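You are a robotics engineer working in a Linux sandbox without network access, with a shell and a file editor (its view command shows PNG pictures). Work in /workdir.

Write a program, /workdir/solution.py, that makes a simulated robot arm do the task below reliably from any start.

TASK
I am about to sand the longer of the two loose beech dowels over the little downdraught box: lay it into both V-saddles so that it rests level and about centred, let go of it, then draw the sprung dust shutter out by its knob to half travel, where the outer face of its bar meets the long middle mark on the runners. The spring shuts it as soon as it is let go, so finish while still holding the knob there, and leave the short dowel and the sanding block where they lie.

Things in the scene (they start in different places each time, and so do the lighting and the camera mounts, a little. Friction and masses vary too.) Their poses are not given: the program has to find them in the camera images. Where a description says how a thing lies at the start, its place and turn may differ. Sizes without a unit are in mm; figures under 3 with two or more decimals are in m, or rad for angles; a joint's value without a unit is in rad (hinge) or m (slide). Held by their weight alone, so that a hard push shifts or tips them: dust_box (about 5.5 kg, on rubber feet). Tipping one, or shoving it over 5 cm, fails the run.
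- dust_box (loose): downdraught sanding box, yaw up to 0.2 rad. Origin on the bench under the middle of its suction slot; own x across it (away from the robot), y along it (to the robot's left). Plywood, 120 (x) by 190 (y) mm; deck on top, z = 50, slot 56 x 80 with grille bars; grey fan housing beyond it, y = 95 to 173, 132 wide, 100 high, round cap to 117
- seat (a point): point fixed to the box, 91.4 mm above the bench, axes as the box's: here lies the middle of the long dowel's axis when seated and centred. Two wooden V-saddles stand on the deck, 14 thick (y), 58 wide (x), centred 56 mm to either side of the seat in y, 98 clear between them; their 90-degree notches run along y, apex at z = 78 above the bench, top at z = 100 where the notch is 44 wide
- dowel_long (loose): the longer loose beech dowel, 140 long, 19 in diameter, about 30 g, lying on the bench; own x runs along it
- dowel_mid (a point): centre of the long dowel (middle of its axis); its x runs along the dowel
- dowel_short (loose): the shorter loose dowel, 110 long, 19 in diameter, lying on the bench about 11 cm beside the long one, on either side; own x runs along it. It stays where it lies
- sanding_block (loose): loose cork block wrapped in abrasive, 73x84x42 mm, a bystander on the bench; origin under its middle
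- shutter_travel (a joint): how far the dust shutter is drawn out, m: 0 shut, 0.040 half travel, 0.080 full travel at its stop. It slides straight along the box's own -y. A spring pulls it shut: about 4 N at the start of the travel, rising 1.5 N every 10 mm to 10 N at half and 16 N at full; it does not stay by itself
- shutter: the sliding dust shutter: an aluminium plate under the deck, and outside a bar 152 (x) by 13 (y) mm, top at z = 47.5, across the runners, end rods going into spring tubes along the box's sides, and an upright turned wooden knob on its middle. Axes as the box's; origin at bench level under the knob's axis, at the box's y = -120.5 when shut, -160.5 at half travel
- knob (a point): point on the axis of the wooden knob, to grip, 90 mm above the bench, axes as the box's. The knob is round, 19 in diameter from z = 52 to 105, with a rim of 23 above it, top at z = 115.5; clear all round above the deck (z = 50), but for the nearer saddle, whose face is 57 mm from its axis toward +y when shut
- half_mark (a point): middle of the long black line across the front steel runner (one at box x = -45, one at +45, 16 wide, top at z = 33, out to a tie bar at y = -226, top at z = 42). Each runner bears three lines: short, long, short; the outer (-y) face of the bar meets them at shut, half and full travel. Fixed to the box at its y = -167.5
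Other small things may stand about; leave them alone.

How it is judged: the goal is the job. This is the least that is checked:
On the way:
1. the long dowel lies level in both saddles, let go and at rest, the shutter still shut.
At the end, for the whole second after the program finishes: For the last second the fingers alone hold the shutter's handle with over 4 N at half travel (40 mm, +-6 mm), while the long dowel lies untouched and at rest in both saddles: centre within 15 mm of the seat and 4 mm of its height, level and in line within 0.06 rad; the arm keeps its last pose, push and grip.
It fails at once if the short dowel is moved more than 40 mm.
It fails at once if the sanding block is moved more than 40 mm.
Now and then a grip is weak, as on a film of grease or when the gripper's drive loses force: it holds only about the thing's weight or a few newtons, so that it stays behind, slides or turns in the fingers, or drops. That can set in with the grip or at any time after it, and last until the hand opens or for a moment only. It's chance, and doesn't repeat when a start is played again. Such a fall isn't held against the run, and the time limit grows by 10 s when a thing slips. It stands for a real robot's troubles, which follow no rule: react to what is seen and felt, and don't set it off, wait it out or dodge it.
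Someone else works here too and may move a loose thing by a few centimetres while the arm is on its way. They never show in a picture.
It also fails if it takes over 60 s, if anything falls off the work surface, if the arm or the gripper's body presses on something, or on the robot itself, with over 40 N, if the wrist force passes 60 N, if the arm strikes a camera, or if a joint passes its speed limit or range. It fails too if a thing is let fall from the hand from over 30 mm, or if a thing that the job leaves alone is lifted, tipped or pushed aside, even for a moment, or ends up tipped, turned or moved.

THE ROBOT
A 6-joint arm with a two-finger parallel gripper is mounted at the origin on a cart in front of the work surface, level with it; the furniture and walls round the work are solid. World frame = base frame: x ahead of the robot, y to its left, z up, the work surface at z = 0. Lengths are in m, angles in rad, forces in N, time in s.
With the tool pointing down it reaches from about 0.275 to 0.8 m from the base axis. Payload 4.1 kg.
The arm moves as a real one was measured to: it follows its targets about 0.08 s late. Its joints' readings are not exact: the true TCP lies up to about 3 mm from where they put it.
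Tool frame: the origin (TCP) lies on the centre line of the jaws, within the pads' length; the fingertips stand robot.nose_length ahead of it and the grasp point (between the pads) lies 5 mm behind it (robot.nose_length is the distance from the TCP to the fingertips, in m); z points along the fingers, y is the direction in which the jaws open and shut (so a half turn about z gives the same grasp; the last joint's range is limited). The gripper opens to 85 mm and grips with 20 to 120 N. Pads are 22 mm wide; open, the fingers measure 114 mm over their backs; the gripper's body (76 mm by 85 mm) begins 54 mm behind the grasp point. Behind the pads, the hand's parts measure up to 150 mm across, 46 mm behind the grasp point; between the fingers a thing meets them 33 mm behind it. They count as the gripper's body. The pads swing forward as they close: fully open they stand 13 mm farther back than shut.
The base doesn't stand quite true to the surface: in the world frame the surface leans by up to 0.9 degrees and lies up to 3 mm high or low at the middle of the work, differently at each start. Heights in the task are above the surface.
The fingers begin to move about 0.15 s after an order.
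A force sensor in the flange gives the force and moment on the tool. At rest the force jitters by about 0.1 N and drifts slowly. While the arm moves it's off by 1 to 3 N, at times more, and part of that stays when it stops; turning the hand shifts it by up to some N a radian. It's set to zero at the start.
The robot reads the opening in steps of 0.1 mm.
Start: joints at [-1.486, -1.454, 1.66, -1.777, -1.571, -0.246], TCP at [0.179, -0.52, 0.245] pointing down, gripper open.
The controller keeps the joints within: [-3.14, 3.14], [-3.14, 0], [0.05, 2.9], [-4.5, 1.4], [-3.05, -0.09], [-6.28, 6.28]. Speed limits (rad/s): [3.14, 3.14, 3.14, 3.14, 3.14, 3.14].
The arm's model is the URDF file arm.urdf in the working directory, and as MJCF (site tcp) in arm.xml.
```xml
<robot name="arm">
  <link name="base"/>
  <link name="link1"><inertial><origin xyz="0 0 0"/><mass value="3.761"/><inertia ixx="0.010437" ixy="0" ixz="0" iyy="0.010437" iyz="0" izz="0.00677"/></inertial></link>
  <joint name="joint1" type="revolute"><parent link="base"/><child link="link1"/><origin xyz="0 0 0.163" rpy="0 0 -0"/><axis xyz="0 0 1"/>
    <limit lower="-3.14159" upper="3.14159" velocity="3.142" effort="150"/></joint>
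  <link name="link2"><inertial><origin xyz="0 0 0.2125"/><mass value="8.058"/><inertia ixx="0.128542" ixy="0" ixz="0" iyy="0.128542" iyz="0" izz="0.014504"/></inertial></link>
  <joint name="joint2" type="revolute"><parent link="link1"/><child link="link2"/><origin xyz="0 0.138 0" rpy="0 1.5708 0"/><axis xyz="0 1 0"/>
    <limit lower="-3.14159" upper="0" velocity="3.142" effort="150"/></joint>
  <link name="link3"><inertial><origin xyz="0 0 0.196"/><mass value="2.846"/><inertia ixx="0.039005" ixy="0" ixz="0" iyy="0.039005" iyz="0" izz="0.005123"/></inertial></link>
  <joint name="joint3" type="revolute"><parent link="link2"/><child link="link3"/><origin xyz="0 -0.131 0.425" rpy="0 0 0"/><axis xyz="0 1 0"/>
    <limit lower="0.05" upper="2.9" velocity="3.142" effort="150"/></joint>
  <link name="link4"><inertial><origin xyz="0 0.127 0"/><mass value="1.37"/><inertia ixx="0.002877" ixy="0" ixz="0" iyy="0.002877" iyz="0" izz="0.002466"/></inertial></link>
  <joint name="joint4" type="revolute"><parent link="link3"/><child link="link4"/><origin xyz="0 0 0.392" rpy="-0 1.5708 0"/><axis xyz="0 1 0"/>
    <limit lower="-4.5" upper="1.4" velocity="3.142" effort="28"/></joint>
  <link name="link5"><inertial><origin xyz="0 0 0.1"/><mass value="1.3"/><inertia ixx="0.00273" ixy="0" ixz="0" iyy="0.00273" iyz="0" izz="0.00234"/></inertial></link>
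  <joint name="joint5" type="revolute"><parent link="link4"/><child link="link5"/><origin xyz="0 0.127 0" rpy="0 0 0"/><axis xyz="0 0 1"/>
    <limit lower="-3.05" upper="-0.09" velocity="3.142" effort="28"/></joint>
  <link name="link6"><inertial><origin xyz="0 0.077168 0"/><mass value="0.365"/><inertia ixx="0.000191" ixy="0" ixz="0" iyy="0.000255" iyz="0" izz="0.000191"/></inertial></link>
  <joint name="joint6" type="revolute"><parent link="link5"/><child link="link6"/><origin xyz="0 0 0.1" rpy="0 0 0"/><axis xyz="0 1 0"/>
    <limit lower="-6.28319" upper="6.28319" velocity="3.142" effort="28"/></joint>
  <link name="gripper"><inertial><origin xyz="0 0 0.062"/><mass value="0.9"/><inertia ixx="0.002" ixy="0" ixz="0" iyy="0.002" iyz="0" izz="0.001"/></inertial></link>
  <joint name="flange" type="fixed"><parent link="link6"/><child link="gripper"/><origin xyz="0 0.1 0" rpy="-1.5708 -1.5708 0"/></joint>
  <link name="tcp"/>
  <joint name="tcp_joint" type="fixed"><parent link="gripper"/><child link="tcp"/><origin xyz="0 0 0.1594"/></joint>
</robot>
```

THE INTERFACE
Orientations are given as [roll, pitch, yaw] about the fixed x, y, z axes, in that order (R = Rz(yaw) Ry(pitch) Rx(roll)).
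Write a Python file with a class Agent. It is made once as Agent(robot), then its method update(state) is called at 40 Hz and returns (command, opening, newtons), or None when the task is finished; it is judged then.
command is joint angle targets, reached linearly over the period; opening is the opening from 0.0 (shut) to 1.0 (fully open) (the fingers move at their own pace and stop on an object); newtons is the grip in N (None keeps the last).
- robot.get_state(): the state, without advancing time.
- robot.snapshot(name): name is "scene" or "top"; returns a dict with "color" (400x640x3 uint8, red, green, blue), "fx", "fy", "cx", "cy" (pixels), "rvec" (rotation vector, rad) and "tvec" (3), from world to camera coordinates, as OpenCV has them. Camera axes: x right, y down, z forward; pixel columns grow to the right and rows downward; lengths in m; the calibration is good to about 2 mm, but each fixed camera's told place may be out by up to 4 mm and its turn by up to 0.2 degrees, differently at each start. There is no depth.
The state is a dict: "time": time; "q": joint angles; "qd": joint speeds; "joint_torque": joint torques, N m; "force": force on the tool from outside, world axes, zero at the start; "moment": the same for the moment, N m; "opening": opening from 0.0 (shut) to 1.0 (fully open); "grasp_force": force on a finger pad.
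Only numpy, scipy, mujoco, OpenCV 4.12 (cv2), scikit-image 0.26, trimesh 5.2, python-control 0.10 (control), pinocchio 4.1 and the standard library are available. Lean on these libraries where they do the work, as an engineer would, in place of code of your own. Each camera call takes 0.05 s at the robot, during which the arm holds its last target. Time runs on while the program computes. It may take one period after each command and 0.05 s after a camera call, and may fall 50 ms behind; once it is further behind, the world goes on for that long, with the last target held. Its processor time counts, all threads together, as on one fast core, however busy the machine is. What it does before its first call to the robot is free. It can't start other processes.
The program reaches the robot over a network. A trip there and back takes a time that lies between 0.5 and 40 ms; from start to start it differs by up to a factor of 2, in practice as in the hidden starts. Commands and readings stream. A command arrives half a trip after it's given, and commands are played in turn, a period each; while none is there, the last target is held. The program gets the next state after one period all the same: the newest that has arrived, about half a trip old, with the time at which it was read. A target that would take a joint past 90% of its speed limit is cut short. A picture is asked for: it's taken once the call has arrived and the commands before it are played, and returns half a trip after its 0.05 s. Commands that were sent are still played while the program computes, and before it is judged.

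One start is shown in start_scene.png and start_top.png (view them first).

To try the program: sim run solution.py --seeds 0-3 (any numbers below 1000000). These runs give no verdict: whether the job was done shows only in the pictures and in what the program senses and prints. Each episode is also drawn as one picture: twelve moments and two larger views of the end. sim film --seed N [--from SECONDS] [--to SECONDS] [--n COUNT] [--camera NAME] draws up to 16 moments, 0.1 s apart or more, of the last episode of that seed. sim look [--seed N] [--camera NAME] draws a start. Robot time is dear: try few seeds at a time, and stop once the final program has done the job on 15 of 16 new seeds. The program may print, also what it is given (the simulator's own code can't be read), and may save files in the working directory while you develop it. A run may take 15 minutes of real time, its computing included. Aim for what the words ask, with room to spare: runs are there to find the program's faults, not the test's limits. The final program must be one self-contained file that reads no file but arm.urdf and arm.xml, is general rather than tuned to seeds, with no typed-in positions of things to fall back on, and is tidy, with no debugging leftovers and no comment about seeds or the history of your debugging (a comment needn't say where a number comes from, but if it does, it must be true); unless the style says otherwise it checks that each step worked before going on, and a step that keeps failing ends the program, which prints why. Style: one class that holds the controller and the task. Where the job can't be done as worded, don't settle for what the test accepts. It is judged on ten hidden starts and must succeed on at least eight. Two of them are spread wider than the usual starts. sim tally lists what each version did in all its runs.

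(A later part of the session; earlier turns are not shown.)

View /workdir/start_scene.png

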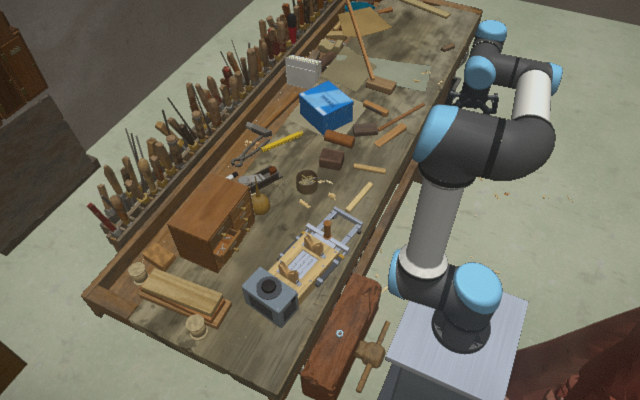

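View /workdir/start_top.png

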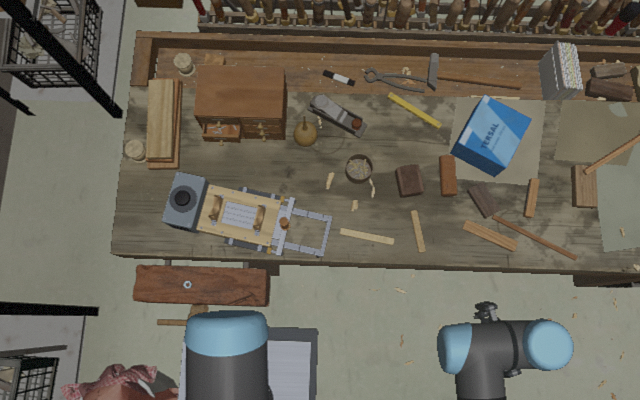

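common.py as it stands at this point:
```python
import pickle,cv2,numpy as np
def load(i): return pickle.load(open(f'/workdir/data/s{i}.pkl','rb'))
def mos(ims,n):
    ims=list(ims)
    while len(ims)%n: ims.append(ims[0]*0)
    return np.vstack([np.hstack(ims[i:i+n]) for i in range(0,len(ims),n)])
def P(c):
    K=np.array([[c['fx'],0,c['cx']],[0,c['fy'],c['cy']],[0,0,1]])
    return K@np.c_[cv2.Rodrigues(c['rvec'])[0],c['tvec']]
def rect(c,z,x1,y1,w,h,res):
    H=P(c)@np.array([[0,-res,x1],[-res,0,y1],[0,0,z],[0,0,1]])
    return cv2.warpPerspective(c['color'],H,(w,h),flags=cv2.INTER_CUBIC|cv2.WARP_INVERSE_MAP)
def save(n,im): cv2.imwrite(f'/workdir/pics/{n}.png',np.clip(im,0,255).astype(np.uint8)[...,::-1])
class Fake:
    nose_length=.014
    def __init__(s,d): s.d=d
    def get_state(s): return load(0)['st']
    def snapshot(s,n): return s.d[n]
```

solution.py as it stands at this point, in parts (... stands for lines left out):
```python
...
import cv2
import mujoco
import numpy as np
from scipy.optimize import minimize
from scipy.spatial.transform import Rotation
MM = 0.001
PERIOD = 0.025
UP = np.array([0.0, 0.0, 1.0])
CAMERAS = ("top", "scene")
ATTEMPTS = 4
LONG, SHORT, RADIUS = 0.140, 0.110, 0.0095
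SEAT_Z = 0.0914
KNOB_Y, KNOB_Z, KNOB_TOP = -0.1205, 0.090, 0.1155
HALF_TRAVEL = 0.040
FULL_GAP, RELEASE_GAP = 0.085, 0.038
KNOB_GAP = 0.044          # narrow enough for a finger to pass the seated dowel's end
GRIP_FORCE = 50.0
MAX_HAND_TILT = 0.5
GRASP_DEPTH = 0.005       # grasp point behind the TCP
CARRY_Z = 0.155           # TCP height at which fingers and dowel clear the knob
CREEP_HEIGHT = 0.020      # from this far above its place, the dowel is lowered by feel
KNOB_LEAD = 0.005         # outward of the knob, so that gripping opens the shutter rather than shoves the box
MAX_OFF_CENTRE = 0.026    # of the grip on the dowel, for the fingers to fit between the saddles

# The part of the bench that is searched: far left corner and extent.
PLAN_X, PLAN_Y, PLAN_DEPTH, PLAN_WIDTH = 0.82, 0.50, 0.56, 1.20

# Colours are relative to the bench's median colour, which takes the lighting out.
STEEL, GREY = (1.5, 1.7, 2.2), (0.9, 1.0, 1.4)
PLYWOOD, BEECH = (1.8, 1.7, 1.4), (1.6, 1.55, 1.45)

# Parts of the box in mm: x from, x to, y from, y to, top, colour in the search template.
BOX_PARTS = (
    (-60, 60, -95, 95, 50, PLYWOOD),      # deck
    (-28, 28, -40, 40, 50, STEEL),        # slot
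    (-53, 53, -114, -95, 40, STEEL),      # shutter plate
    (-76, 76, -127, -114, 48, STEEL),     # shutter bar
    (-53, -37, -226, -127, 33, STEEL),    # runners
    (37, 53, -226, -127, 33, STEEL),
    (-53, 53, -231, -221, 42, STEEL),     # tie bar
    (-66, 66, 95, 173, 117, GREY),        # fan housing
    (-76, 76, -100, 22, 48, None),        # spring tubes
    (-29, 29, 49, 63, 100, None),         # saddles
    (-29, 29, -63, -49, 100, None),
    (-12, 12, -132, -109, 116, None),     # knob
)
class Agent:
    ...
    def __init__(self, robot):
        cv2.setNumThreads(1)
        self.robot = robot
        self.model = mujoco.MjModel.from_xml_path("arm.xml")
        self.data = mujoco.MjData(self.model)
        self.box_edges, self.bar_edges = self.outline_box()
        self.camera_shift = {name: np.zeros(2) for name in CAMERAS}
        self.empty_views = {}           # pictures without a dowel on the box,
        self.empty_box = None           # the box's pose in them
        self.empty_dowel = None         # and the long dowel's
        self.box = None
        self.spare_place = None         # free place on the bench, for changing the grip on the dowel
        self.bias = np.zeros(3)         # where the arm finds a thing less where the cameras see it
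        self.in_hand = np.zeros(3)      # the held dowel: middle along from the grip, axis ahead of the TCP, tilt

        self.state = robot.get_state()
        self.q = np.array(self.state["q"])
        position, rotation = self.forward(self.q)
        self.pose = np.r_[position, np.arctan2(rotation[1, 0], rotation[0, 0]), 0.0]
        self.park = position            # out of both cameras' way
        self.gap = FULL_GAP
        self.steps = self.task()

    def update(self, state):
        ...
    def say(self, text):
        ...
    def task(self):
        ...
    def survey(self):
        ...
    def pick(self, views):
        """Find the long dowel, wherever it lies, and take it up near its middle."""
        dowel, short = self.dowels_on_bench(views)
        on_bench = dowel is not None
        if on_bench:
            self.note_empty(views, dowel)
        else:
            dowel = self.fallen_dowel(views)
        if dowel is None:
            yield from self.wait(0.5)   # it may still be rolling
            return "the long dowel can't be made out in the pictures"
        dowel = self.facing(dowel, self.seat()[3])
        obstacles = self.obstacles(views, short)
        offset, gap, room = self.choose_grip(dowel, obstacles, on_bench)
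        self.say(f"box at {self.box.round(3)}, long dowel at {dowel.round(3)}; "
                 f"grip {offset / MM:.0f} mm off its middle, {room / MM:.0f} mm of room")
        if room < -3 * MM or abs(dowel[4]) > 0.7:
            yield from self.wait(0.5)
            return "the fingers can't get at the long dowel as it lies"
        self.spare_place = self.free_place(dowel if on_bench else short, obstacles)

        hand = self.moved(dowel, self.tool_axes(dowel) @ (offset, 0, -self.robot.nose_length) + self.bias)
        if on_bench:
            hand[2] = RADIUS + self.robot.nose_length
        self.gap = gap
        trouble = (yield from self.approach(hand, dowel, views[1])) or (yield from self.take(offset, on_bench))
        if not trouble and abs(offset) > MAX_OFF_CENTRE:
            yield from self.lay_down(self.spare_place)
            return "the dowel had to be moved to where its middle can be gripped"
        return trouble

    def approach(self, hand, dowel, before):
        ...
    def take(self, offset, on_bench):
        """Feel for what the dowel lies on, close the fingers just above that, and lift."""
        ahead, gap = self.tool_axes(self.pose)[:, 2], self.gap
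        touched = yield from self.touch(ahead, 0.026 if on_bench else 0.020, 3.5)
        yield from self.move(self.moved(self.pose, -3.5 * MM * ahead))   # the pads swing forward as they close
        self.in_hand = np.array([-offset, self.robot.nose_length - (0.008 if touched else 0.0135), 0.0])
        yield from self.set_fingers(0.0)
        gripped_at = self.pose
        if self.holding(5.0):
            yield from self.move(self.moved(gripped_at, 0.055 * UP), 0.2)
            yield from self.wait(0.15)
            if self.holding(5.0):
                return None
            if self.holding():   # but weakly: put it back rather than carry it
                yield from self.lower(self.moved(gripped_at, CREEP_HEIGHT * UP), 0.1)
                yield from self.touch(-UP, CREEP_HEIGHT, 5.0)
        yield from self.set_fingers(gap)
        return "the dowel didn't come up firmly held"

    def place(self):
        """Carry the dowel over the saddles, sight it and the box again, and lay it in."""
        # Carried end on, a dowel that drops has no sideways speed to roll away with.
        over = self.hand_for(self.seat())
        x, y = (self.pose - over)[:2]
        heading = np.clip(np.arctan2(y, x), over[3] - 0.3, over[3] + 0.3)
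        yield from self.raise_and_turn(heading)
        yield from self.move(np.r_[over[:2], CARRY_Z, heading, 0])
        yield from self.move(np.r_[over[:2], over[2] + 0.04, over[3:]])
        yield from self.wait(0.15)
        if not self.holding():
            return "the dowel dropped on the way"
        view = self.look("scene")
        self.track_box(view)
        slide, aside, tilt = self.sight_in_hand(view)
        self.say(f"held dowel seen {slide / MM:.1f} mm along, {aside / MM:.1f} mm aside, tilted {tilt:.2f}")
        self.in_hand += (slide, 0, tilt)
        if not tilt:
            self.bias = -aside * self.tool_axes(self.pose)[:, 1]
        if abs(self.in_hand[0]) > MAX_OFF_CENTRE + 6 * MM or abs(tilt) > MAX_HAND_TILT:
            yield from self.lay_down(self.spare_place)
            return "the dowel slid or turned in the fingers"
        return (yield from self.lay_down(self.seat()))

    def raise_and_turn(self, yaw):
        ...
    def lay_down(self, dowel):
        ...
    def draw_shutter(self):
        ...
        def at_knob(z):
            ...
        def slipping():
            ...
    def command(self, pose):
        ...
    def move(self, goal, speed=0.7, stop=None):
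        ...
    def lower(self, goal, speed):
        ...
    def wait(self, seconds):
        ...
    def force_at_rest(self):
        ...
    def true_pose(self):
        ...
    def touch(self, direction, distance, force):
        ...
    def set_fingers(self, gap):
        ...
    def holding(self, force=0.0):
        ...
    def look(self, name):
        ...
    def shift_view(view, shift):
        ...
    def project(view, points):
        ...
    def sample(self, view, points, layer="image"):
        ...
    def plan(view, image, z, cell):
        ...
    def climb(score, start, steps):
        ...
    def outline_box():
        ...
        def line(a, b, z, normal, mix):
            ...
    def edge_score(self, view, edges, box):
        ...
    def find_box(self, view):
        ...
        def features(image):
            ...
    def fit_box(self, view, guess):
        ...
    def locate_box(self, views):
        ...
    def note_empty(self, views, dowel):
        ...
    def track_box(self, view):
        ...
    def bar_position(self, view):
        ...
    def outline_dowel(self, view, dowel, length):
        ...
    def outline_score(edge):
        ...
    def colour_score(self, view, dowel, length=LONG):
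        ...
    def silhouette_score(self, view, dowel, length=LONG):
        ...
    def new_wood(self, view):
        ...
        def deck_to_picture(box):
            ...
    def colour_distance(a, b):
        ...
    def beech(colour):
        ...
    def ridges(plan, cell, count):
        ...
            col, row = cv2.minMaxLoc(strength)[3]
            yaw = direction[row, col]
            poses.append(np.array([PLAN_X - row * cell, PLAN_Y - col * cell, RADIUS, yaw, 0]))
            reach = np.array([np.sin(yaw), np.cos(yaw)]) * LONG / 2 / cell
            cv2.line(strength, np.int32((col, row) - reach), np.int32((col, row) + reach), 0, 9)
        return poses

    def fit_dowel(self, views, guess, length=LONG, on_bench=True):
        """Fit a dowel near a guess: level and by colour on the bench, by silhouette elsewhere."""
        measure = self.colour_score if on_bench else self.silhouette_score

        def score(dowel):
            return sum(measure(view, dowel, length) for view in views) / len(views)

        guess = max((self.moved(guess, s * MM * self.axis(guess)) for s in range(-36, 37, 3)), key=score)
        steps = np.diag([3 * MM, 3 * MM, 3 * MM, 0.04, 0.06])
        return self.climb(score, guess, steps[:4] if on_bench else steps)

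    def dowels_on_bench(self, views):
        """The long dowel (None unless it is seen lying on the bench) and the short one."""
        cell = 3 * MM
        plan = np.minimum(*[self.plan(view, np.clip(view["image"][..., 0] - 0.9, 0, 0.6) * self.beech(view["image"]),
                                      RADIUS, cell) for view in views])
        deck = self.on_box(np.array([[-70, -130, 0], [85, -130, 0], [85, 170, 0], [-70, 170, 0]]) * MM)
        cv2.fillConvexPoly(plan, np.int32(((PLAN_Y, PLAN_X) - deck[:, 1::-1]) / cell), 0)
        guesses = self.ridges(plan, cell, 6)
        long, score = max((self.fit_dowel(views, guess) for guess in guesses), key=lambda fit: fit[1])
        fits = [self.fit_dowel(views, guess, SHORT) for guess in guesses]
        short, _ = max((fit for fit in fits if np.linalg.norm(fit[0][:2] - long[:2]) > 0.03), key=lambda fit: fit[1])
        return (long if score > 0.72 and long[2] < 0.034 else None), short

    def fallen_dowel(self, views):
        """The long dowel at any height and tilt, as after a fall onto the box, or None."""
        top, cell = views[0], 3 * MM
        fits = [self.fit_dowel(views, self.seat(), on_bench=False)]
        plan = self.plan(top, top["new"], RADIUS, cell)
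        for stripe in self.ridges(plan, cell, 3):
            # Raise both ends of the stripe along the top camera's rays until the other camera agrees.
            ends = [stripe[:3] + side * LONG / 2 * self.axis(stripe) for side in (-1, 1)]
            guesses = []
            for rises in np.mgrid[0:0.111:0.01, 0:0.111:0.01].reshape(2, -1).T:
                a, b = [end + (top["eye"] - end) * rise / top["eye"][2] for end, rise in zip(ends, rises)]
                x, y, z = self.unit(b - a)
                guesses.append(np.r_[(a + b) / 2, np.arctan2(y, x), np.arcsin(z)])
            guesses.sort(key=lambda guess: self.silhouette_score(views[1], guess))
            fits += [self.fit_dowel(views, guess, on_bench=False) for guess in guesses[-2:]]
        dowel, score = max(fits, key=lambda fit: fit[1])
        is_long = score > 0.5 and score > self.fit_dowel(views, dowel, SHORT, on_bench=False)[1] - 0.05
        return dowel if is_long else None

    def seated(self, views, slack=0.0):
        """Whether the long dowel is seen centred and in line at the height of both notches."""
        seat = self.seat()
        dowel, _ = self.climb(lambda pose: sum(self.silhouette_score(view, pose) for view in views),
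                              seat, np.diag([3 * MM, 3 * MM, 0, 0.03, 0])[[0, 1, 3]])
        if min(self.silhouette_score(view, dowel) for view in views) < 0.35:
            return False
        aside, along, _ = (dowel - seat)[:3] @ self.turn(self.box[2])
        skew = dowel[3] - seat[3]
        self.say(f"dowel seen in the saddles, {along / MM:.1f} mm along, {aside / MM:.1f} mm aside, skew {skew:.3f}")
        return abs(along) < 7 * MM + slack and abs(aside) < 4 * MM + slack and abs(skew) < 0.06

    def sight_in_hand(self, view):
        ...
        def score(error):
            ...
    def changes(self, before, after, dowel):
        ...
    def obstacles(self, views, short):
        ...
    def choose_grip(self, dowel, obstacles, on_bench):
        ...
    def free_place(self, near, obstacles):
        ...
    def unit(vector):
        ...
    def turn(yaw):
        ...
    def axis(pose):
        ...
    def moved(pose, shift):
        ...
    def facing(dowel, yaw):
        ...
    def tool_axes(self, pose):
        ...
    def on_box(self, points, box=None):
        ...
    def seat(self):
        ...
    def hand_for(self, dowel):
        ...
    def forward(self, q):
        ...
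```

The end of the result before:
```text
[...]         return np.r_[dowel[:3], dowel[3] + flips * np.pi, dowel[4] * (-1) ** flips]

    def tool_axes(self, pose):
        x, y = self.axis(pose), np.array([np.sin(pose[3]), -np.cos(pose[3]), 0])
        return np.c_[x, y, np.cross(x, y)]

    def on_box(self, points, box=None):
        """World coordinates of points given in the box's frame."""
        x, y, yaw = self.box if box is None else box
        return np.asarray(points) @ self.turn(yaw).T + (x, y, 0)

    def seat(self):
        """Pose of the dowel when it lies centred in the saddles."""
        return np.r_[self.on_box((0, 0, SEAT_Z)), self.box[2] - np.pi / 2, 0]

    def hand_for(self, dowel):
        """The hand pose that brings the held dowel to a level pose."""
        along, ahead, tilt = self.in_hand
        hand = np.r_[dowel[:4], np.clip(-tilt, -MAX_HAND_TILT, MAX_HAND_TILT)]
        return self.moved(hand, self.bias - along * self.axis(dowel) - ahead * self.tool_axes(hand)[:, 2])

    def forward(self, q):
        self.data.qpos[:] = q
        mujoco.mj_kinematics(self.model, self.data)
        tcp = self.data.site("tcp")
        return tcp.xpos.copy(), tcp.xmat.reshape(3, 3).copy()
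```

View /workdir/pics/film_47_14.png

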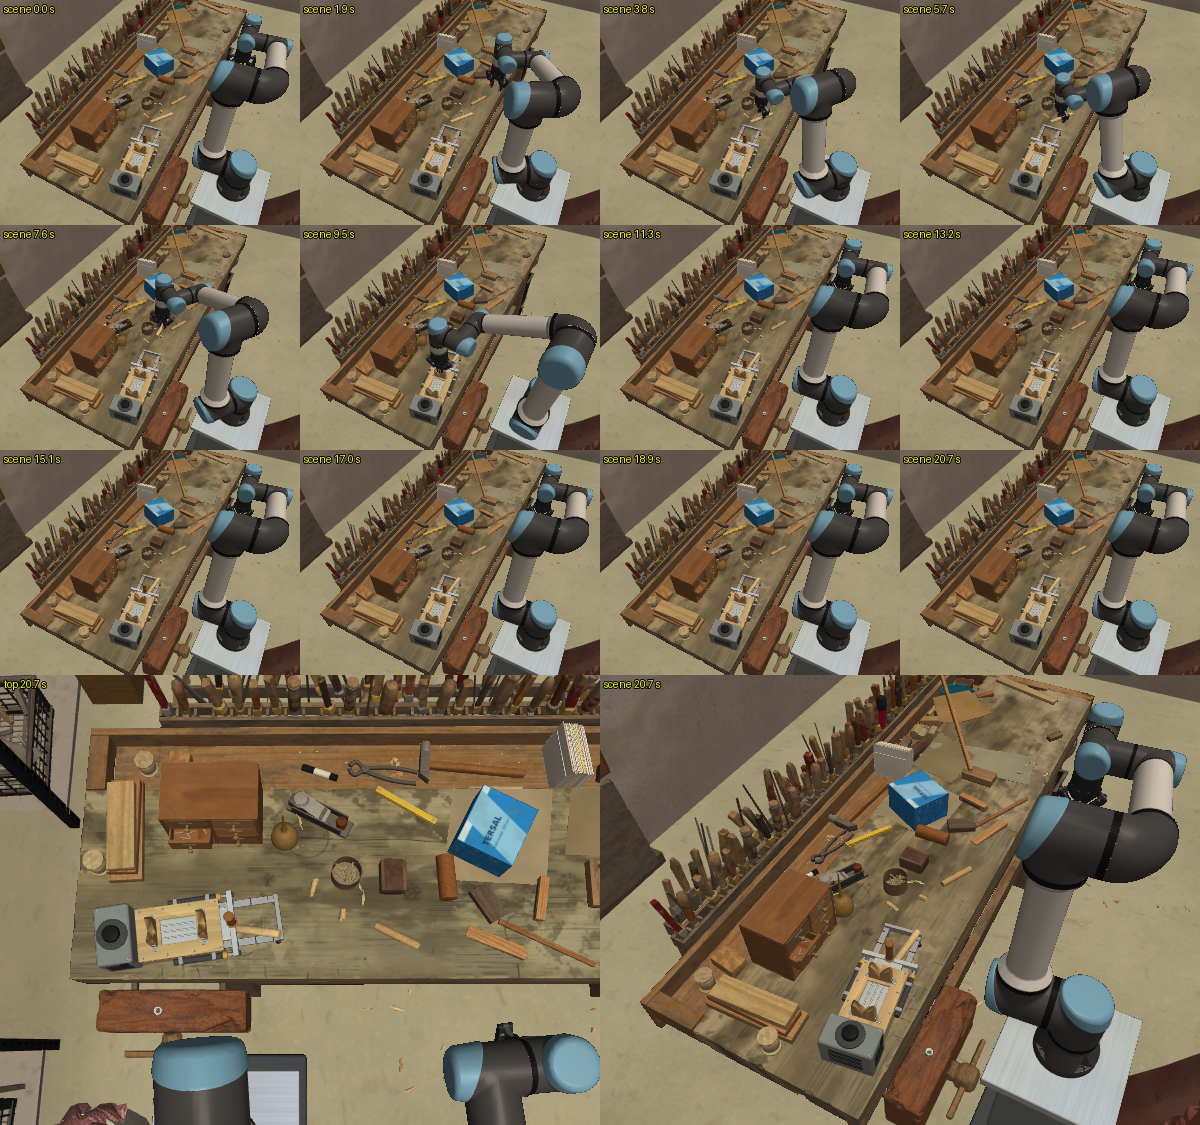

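```bash
cd /workdir; cat > t5.py <<'E'
from common import *
import solution as S,time,sys
ims=[]
for i in sys.argv[1:]:
    r=pickle.load(open(f'data/r{i}.pkl','rb'));sh=r['shots'];f=Fake({});a=S.Agent(f)
    def V(k): f.d[sh[k]['name']]=sh[k]['shot'];return a.look(sh[k]['name'])
    for k,s in enumerate(sh):
        if s['name']=='top' or s['fn']!='survey': continue
        vs=[V(k-1),V(k)];a.locate_box(vs);l,sd=a.dowels_on_bench(vs)
        if l is not None:a.note_empty(vs,l);continue
        o=a.fit_dowel
        def fd(*x,**y): r=o(*x,**y);print('   ',r[0].round(3),round(r[1],2),x[2:],[round(float(a.silhouette_score(v,r[0])),2) for v in vs]);return r
        a.fit_dowel=fd;d=a.fallen_dowel(vs);print(i,d,sd)
        for v in vs:
            u,w=a.project(v,a.on_box([[0.03,-.08,.05]]))[0].astype(int)-75
            for im in(v['sharp']*110,np.dstack([v['new']*255]*3)):
                im=cv2.resize(im[w:w+150,u:u+150],None,fx=3,fy=3,interpolation=0)
                if d is not None:
                    for q in a.project(v,a.outline_dowel(v,d,.14).mean(0).reshape(-1,3)): cv2.circle(im,np.int32((q-(u,w)+.5)*3),1,(255,0,0),-1)
                ims.append(im)
        break
save('a',mos(ims,4))
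E
python3 t5.py 14 16 18
```

View /workdir/pics/a.png

```text
    [ 0.456  0.107  0.091 -1.393  0.017] 0.0 () [0.01, 0.0]
    [ 0.45  -0.068  0.048  1.635  0.376] 0.41 () [0.17, 0.65]
    [ 0.449 -0.065  0.053  1.645  0.378] 0.41 () [0.16, 0.65]
    [ 0.45  -0.085  0.045  1.019 -1.12 ] 0.41 () [0.6, 0.22]
    [ 0.45  -0.083  0.049  1.051 -1.099] 0.42 () [0.62, 0.23]
    [ 0.248 -0.518  0.112  1.635 -0.012] 0.07 () [0.14, 0.0]
    [ 0.248 -0.515  0.125  1.634  0.065] 0.07 () [0.14, 0.0]
14 None [ 0.44716823 -0.38071694  0.01760501  1.10345258  0.        ]
    [ 0.473  0.124  0.09  -1.635  0.056] 0.0 () [0.0, -0.0]
    [ 0.648  0.132  0.035  1.275 -0.422] 0.37 () [0.32, 0.42]
    [ 0.649  0.132  0.033  1.276 -0.413] 0.37 () [0.32, 0.42]
    [0.633 0.19  0.072 2.093 0.797] 0.34 () [0.13, 0.56]
    [0.634 0.19  0.068 2.106 0.813] 0.35 () [0.13, 0.56]
    [0.659 0.154 0.017 1.89  0.63 ] 0.3 () [0.09, 0.51]
    [0.655 0.153 0.024 1.835 0.573] 0.32 () [0.1, 0.54]
16 None [ 0.41123804 -0.28985081  0.01470139  2.07241364  0.        ]
    [ 0.45   0.107  0.088 -1.437  0.258] 0.7 () [0.72, 0.68]
    [0.445 0.106 0.107 1.792 0.119] 0.57 () [0.52, 0.62]
    [0.445 0.108 0.105 1.768 0.018] 0.57 () [0.52, 0.62]
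    [0.458 0.069 0.083 1.973 0.724] 0.4 () [0.27, 0.53]
    [0.455 0.078 0.088 1.867 0.429] 0.45 () [0.28, 0.61]
    [0.435 0.171 0.095 2.161 0.994] 0.42 () [0.18, 0.65]
    [0.421 0.189 0.089 2.287 0.642] 0.12 () [0.11, 0.14]
    [ 0.451  0.093  0.091 -1.438  0.251] 0.63 (0.11,) [0.38, 0.36]
18 [ 0.44959544  0.10650543  0.08844591 -1.43736286  0.25794157] [ 0.41238088 -0.46755275  0.01289961  0.4715052   0.        ]
```

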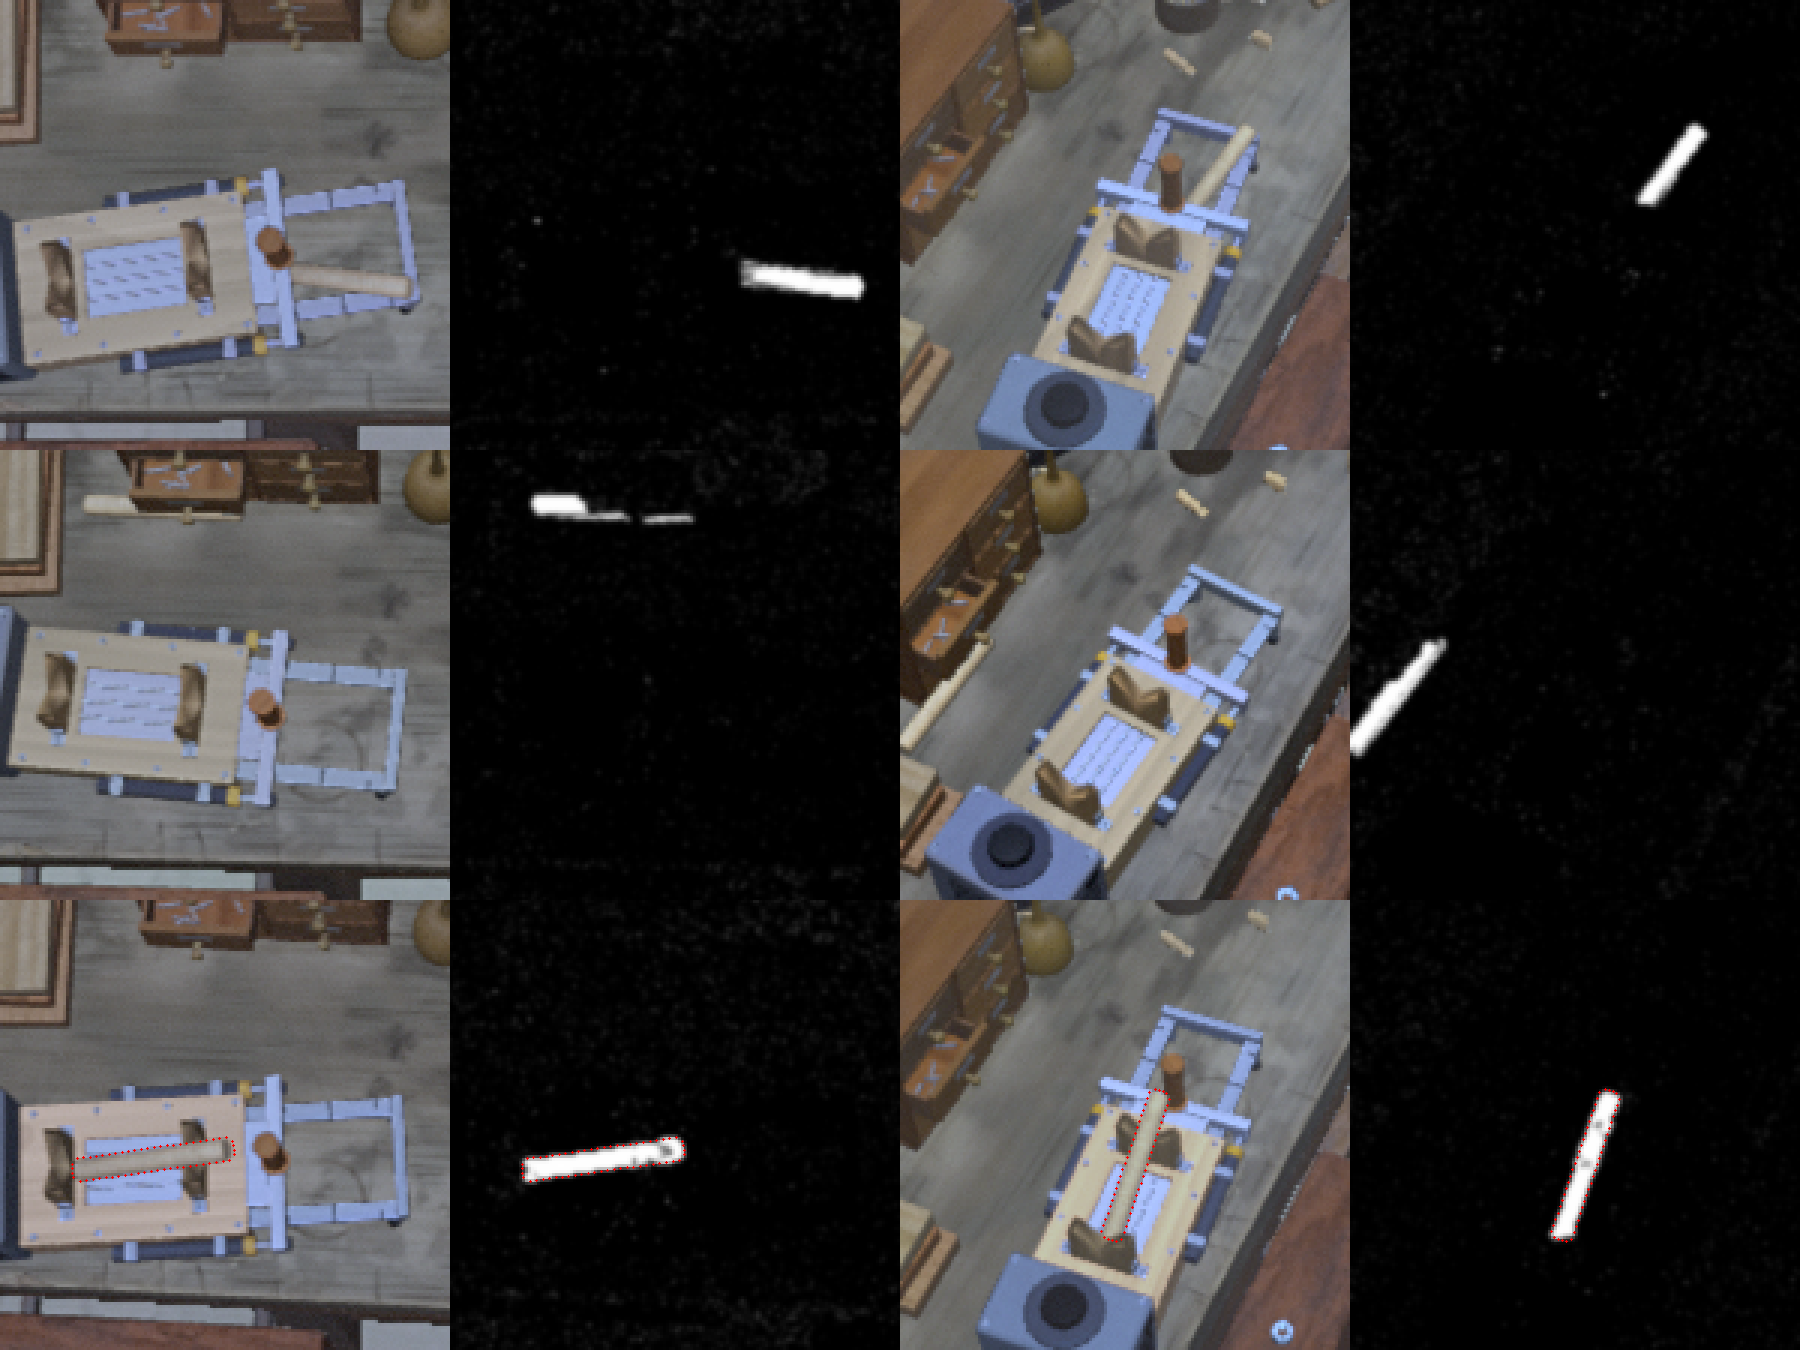

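```bash
cd /workdir; python3 - <<'E'
s=open('solution.py').read()
def between(s,a,b,new):
    i=s.index(a);j=s.index(b,i);return s[:i]+new+s[j:]
def rep(a,b):
    global s
    assert a in s,a
    s=s.replace(a,b)
s=between(s,'    def fallen_dowel','    def seated','''    def fallen_dowel(self, views, short):
        """The long dowel at any height and tilt, an end perhaps hidden, as after a fall; or None."""
        top, cell = views[0], 3 * MM
        fits = [self.fit_dowel(views, self.seat(), on_bench=False)]
        for stripe in self.ridges(self.plan(top, top["new"], RADIUS, cell), cell, 2):
            stripe, _ = self.climb(lambda pose: self.silhouette_score(top, pose), stripe, LEVEL_STEPS)
            for shift in (-0.015, 0.0, 0.015):
                # Raise both ends of the stripe along the top camera's rays until the other camera agrees.
                ends = stripe[:3] + np.outer((shift - LONG / 2, shift + LONG / 2), self.axis(stripe))
                guesses = []
                for rises in np.mgrid[0:0.111:0.01, 0:0.111:0.01].reshape(2, -1).T:
                    a, b = ends + (top["eye"] - ends) * rises[:, None] / top["eye"][2]
                    x, y, z = self.unit(b - a)
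                    guesses.append(np.r_[(a + b) / 2, np.arctan2(y, x), np.arcsin(z)])
                guess = max(guesses, key=lambda pose: self.silhouette_score(views[1], pose))
                fits.append(self.fit_dowel(views, guess, on_bench=False))
        dowel, score = max(fits, key=lambda fit: fit[1] - 0.1 * fit[0][4] ** 2)
        return dowel if score > 0.4 and np.linalg.norm((dowel - short)[:3]) > 0.02 else None

''')
rep("self.fallen_dowel(views)","self.fallen_dowel(views, short)")
rep(''',
                              seat, np.diag([3 * MM, 3 * MM, 0, 0.03, 0])[[0, 1, 3]])''',", seat, LEVEL_STEPS)")
rep("# Colours are relative","# Search steps for a dowel of known height and tilt.\nLEVEL_STEPS = np.diag([3 * MM, 3 * MM, 0, 0.03, 0])[[0, 1, 3]]\n\n# Colours are relative")
s=between(s,'        gripped_at = self.pose\n','        yield from self.set_fingers(gap)','''        if self.holding(5.0):
            zero = np.array(self.state["force"])

            def snagged():
                return np.linalg.norm(self.state["force"] - zero) > 20.0

            if abs(self.pose[4]) > 0.15:   # the low end of a leaning dowel may lie under something
                uphill = np.sign(self.pose[4]) * self.axis(self.pose)
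                reach = 0.035 if self.pose[2] < 0.06 else 0.005   # above the deck there is nothing to lie under
                yield from self.move(self.moved(self.pose, reach * uphill), 0.04, snagged)
            low = self.pose
            lifted = yield from self.move(self.moved(low, 0.055 * UP), 0.2 if on_bench else 0.07, snagged)
            if not lifted:
                self.command(self.true_pose())
            yield from self.wait(0.15)
            if lifted and self.holding(5.0):
                return None
            if lifted and self.holding():   # but weakly: put it back rather than carry it
                yield from self.lower(self.moved(low, CREEP_HEIGHT * UP), 0.1)
                yield from self.touch(-UP, CREEP_HEIGHT, 5.0)
''')
rep('''        touched = yield from self.touch(ahead''','''        self.depth_felt = yield from self.touch(ahead''');rep("0.008 if touched else","0.008 if self.depth_felt else")
rep('''ahead of the TCP, tilt
''','''ahead of the TCP, tilt
        self.depth_felt = False         # whether touch, not sight, told how far ahead it is
''')
rep('''        self.in_hand += (slide, 0, tilt)
        if not tilt:
''','''        # One camera resolves small errors only if the dowel's height in the fingers is known.
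        if self.depth_felt or tilt or abs(slide) > 8 * MM:
            self.in_hand += (slide, 0, tilt)
        if self.depth_felt and not tilt:
''')
rep("yield from self.move(np.r_[over[:2], over[2] + 0.04, over[3:]])","yield from self.lower(self.moved(over, 0.04 * UP), 0.1)")
open('solution.py','w').write(s)
E
sed -i 's/a.fallen_dowel(vs)/a.fallen_dowel(vs,sd)/' t5.py; time python3 t5.py 14 16 18 22
```

```text
    [ 0.456  0.107  0.091 -1.393  0.017] 0.0 () [0.01, 0.0]
    [ 0.449 -0.064  0.053  1.645  0.378] 0.41 () [0.16, 0.65]
    [ 0.45  -0.067  0.048  1.641  0.376] 0.41 () [0.16, 0.65]
    [ 0.454 -0.044  0.043  1.43  -0.166] 0.34 () [0.35, 0.33]
    [ 0.449 -0.092  0.046  1.405 -0.2  ] 0.29 () [0.26, 0.31]
    [ 0.453 -0.044  0.05   1.463 -0.031] 0.33 () [0.33, 0.33]
    [ 0.449 -0.051  0.052  1.719  0.571] 0.38 () [0.24, 0.52]
14 [ 0.44997821 -0.06737004  0.04836266  1.64136704  0.37590207] [ 0.44716823 -0.38071694  0.01760501  1.10345258  0.        ]
    [ 0.473  0.124  0.09  -1.635  0.056] 0.0 () [0.0, -0.0]
    [ 0.652  0.128  0.024  1.359 -0.258] 0.36 () [0.3, 0.43]
    [0.662 0.124 0.006 1.592 0.148] 0.46 () [0.35, 0.58]
    [ 0.649  0.131  0.032  1.283 -0.401] 0.37 () [0.32, 0.42]
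    [0.648 0.21  0.043 1.768 0.435] 0.16 () [0.17, 0.15]
    [0.655 0.19  0.027 2.372 0.984] 0.39 () [0.2, 0.58]
    [0.642 0.191 0.054 2.193 0.888] 0.37 () [0.18, 0.57]
16 [0.66230833 0.12421161 0.00582966 1.59234089 0.14794495] [ 0.41123804 -0.28985081  0.01470139  2.07241364  0.        ]
    [ 0.45   0.107  0.088 -1.437  0.258] 0.7 () [0.72, 0.68]
    [ 0.45   0.106  0.088  1.701 -0.271] 0.71 () [0.73, 0.68]
    [ 0.439  0.122  0.12   1.739 -0.092] 0.52 () [0.33, 0.71]
    [0.46  0.127 0.026 2.039 0.825] 0.62 () [0.64, 0.61]
    [0.465 0.052 0.066 1.918 0.626] 0.42 () [0.2, 0.64]
    [0.464 0.054 0.071 1.922 0.629] 0.42 () [0.2, 0.64]
    [ 0.461  0.089  0.053  1.507 -0.834] 0.65 () [0.63, 0.66]
18 [ 0.4496807   0.10646433  0.0879322   1.70094811 -0.27072632] [ 0.41238088 -0.46755275  0.01289961  0.4715052   0.        ]
    [ 0.473  0.069  0.097 -1.496 -0.049] 0.61 () [0.58, 0.64]
    [0.479 0.057 0.077 1.639 0.006] 0.51 () [0.43, 0.6]
    [0.473 0.069 0.098 1.644 0.046] 0.61 () [0.58, 0.64]
    [0.473 0.069 0.098 1.649 0.05 ] 0.61 () [0.58, 0.64]
    [0.479 0.057 0.077 1.64  0.01 ] 0.51 () [0.42, 0.6]
    [0.473 0.069 0.097 1.648 0.052] 0.61 () [0.58, 0.64]
    [0.473 0.069 0.098 1.644 0.047] 0.61 () [0.58, 0.64]
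22 [ 0.47304578  0.06908205  0.09730915 -1.49647016 -0.04943155] [ 0.44080123 -0.49143304  0.01440641  0.16234374  0.        ]

real	0m13.189s
user	0m13.447s
sys	0m0.225s
```

```bash
cd /workdir; python3 - <<'E'
s=open('solution.py').read()
def between(s,a,b,new):
    i=s.index(a);j=s.index(b,i);return s[:i]+new+s[j:]
s=between(s,'    def fallen_dowel','    def seated','''    def fallen_dowel(self, views, short):
        """The long dowel at any height and tilt, an end perhaps hidden, as after a fall; or None."""
        def score(dowel):
            sunk = max(abs(np.sin(dowel[4])) * LONG / 2 + RADIUS / 2 - dowel[2], 0)
            seen = [self.silhouette_score(view, dowel) for view in views]
            return (sum(seen) + min(seen)) / 3 - 0.1 * dowel[4] ** 2 - 20 * sunk

        top, cell = views[0], 3 * MM
        fits = [self.climb(score, self.seat(), FREE_STEPS)]
        for stripe in self.ridges(self.plan(top, top["new"], RADIUS, cell), cell, 2):
            stripe, _ = self.climb(lambda pose: self.silhouette_score(top, pose, 0.08), stripe, LEVEL_STEPS)
            line = stripe[:3] + np.outer(np.arange(-150, 151) * MM, self.axis(stripe))
            line = line[self.sample(top, line, "new") > 0.5]
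            if len(line) < 70:
                continue
            # Raise the stripe's ends along the top camera's rays; either may be a true end.
            ends, guesses = line[[0, -1]], []
            for rises in np.mgrid[0:0.113:0.007, 0:0.113:0.007].reshape(2, -1).T:
                a, b = ends + (top["eye"] - ends) * rises[:, None] / top["eye"][2]
                x, y, z = axis = self.unit(b - a)
                guesses += [np.r_[middle, np.arctan2(y, x), np.arcsin(z)]
                            for middle in (a + LONG / 2 * axis, b - LONG / 2 * axis)]
            fits += [self.climb(score, guess, FREE_STEPS) for guess in sorted(guesses, key=score)[-5:]]
        dowel, _ = max(fits, key=lambda fit: fit[1])
        in_both = min(self.silhouette_score(view, dowel) for view in views) > 0.33
        return dowel if in_both and np.linalg.norm((dowel - short)[:3]) > 0.02 else None

''')
s=between(s,'    def fit_dowel','    def dowels_on_bench','''    def fit_dowel(self, views, guess, length=LONG):
        """Fit a level dowel by its colour, near a guess."""
        def score(dowel):
            return sum(self.colour_score(view, dowel, length) for view in views) / len(views)

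        guess = max((self.moved(guess, s * MM * self.axis(guess)) for s in range(-36, 37, 3)), key=score)
        return self.climb(score, guess, FREE_STEPS[:4])

''')
s=between(s,'# Search steps for','# Colours are rel','''# Search steps for a dowel pose, and for one of known height and tilt.
FREE_STEPS = np.diag([3 * MM, 3 * MM, 3 * MM, 0.04, 0.06])
LEVEL_STEPS = FREE_STEPS[[0, 1, 3]]

''')
open('solution.py','w').write(s)
t=open('t5.py').read()
t=between(t,'        o=a.fit_dowel','        for v in vs:\n            u','''        t=time.time();d=a.fallen_dowel(vs,sd);print(i,d,time.time()-t)
        if d is not None: print([a.silhouette_score(v,d) for v in vs],a.choose_grip(a.facing(d,-1.57),a.obstacles(vs,sd),False))
''')
open('t5.py','w').write(t)
E
python3 t5.py 14 16 18 22
```

View /workdir/pics/a.png

```text
14 [ 0.45407358 -0.04430755  0.04292226  1.43311669 -0.16107646] 0.5137431621551514
[np.float32(0.34372628), np.float32(0.33312568)] (np.float64(0.005), 0.044, np.float64(0.010176377152204088))
16 None 0.31612324714660645
18 [ 0.44959915  0.1067225   0.08840704  1.70798113 -0.23454918] 0.7400929927825928
[np.float32(0.71030337), np.float32(0.69282943)] (np.float64(0.0), 0.044, np.float64(0.013462626413215816))
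22 [0.47311702 0.06895822 0.09742409 1.64812789 0.05195646] 0.8008856773376465
[np.float32(0.5858228), np.float32(0.64132917)] (np.float64(0.0), 0.044, np.float64(0.025427029031100737))
```

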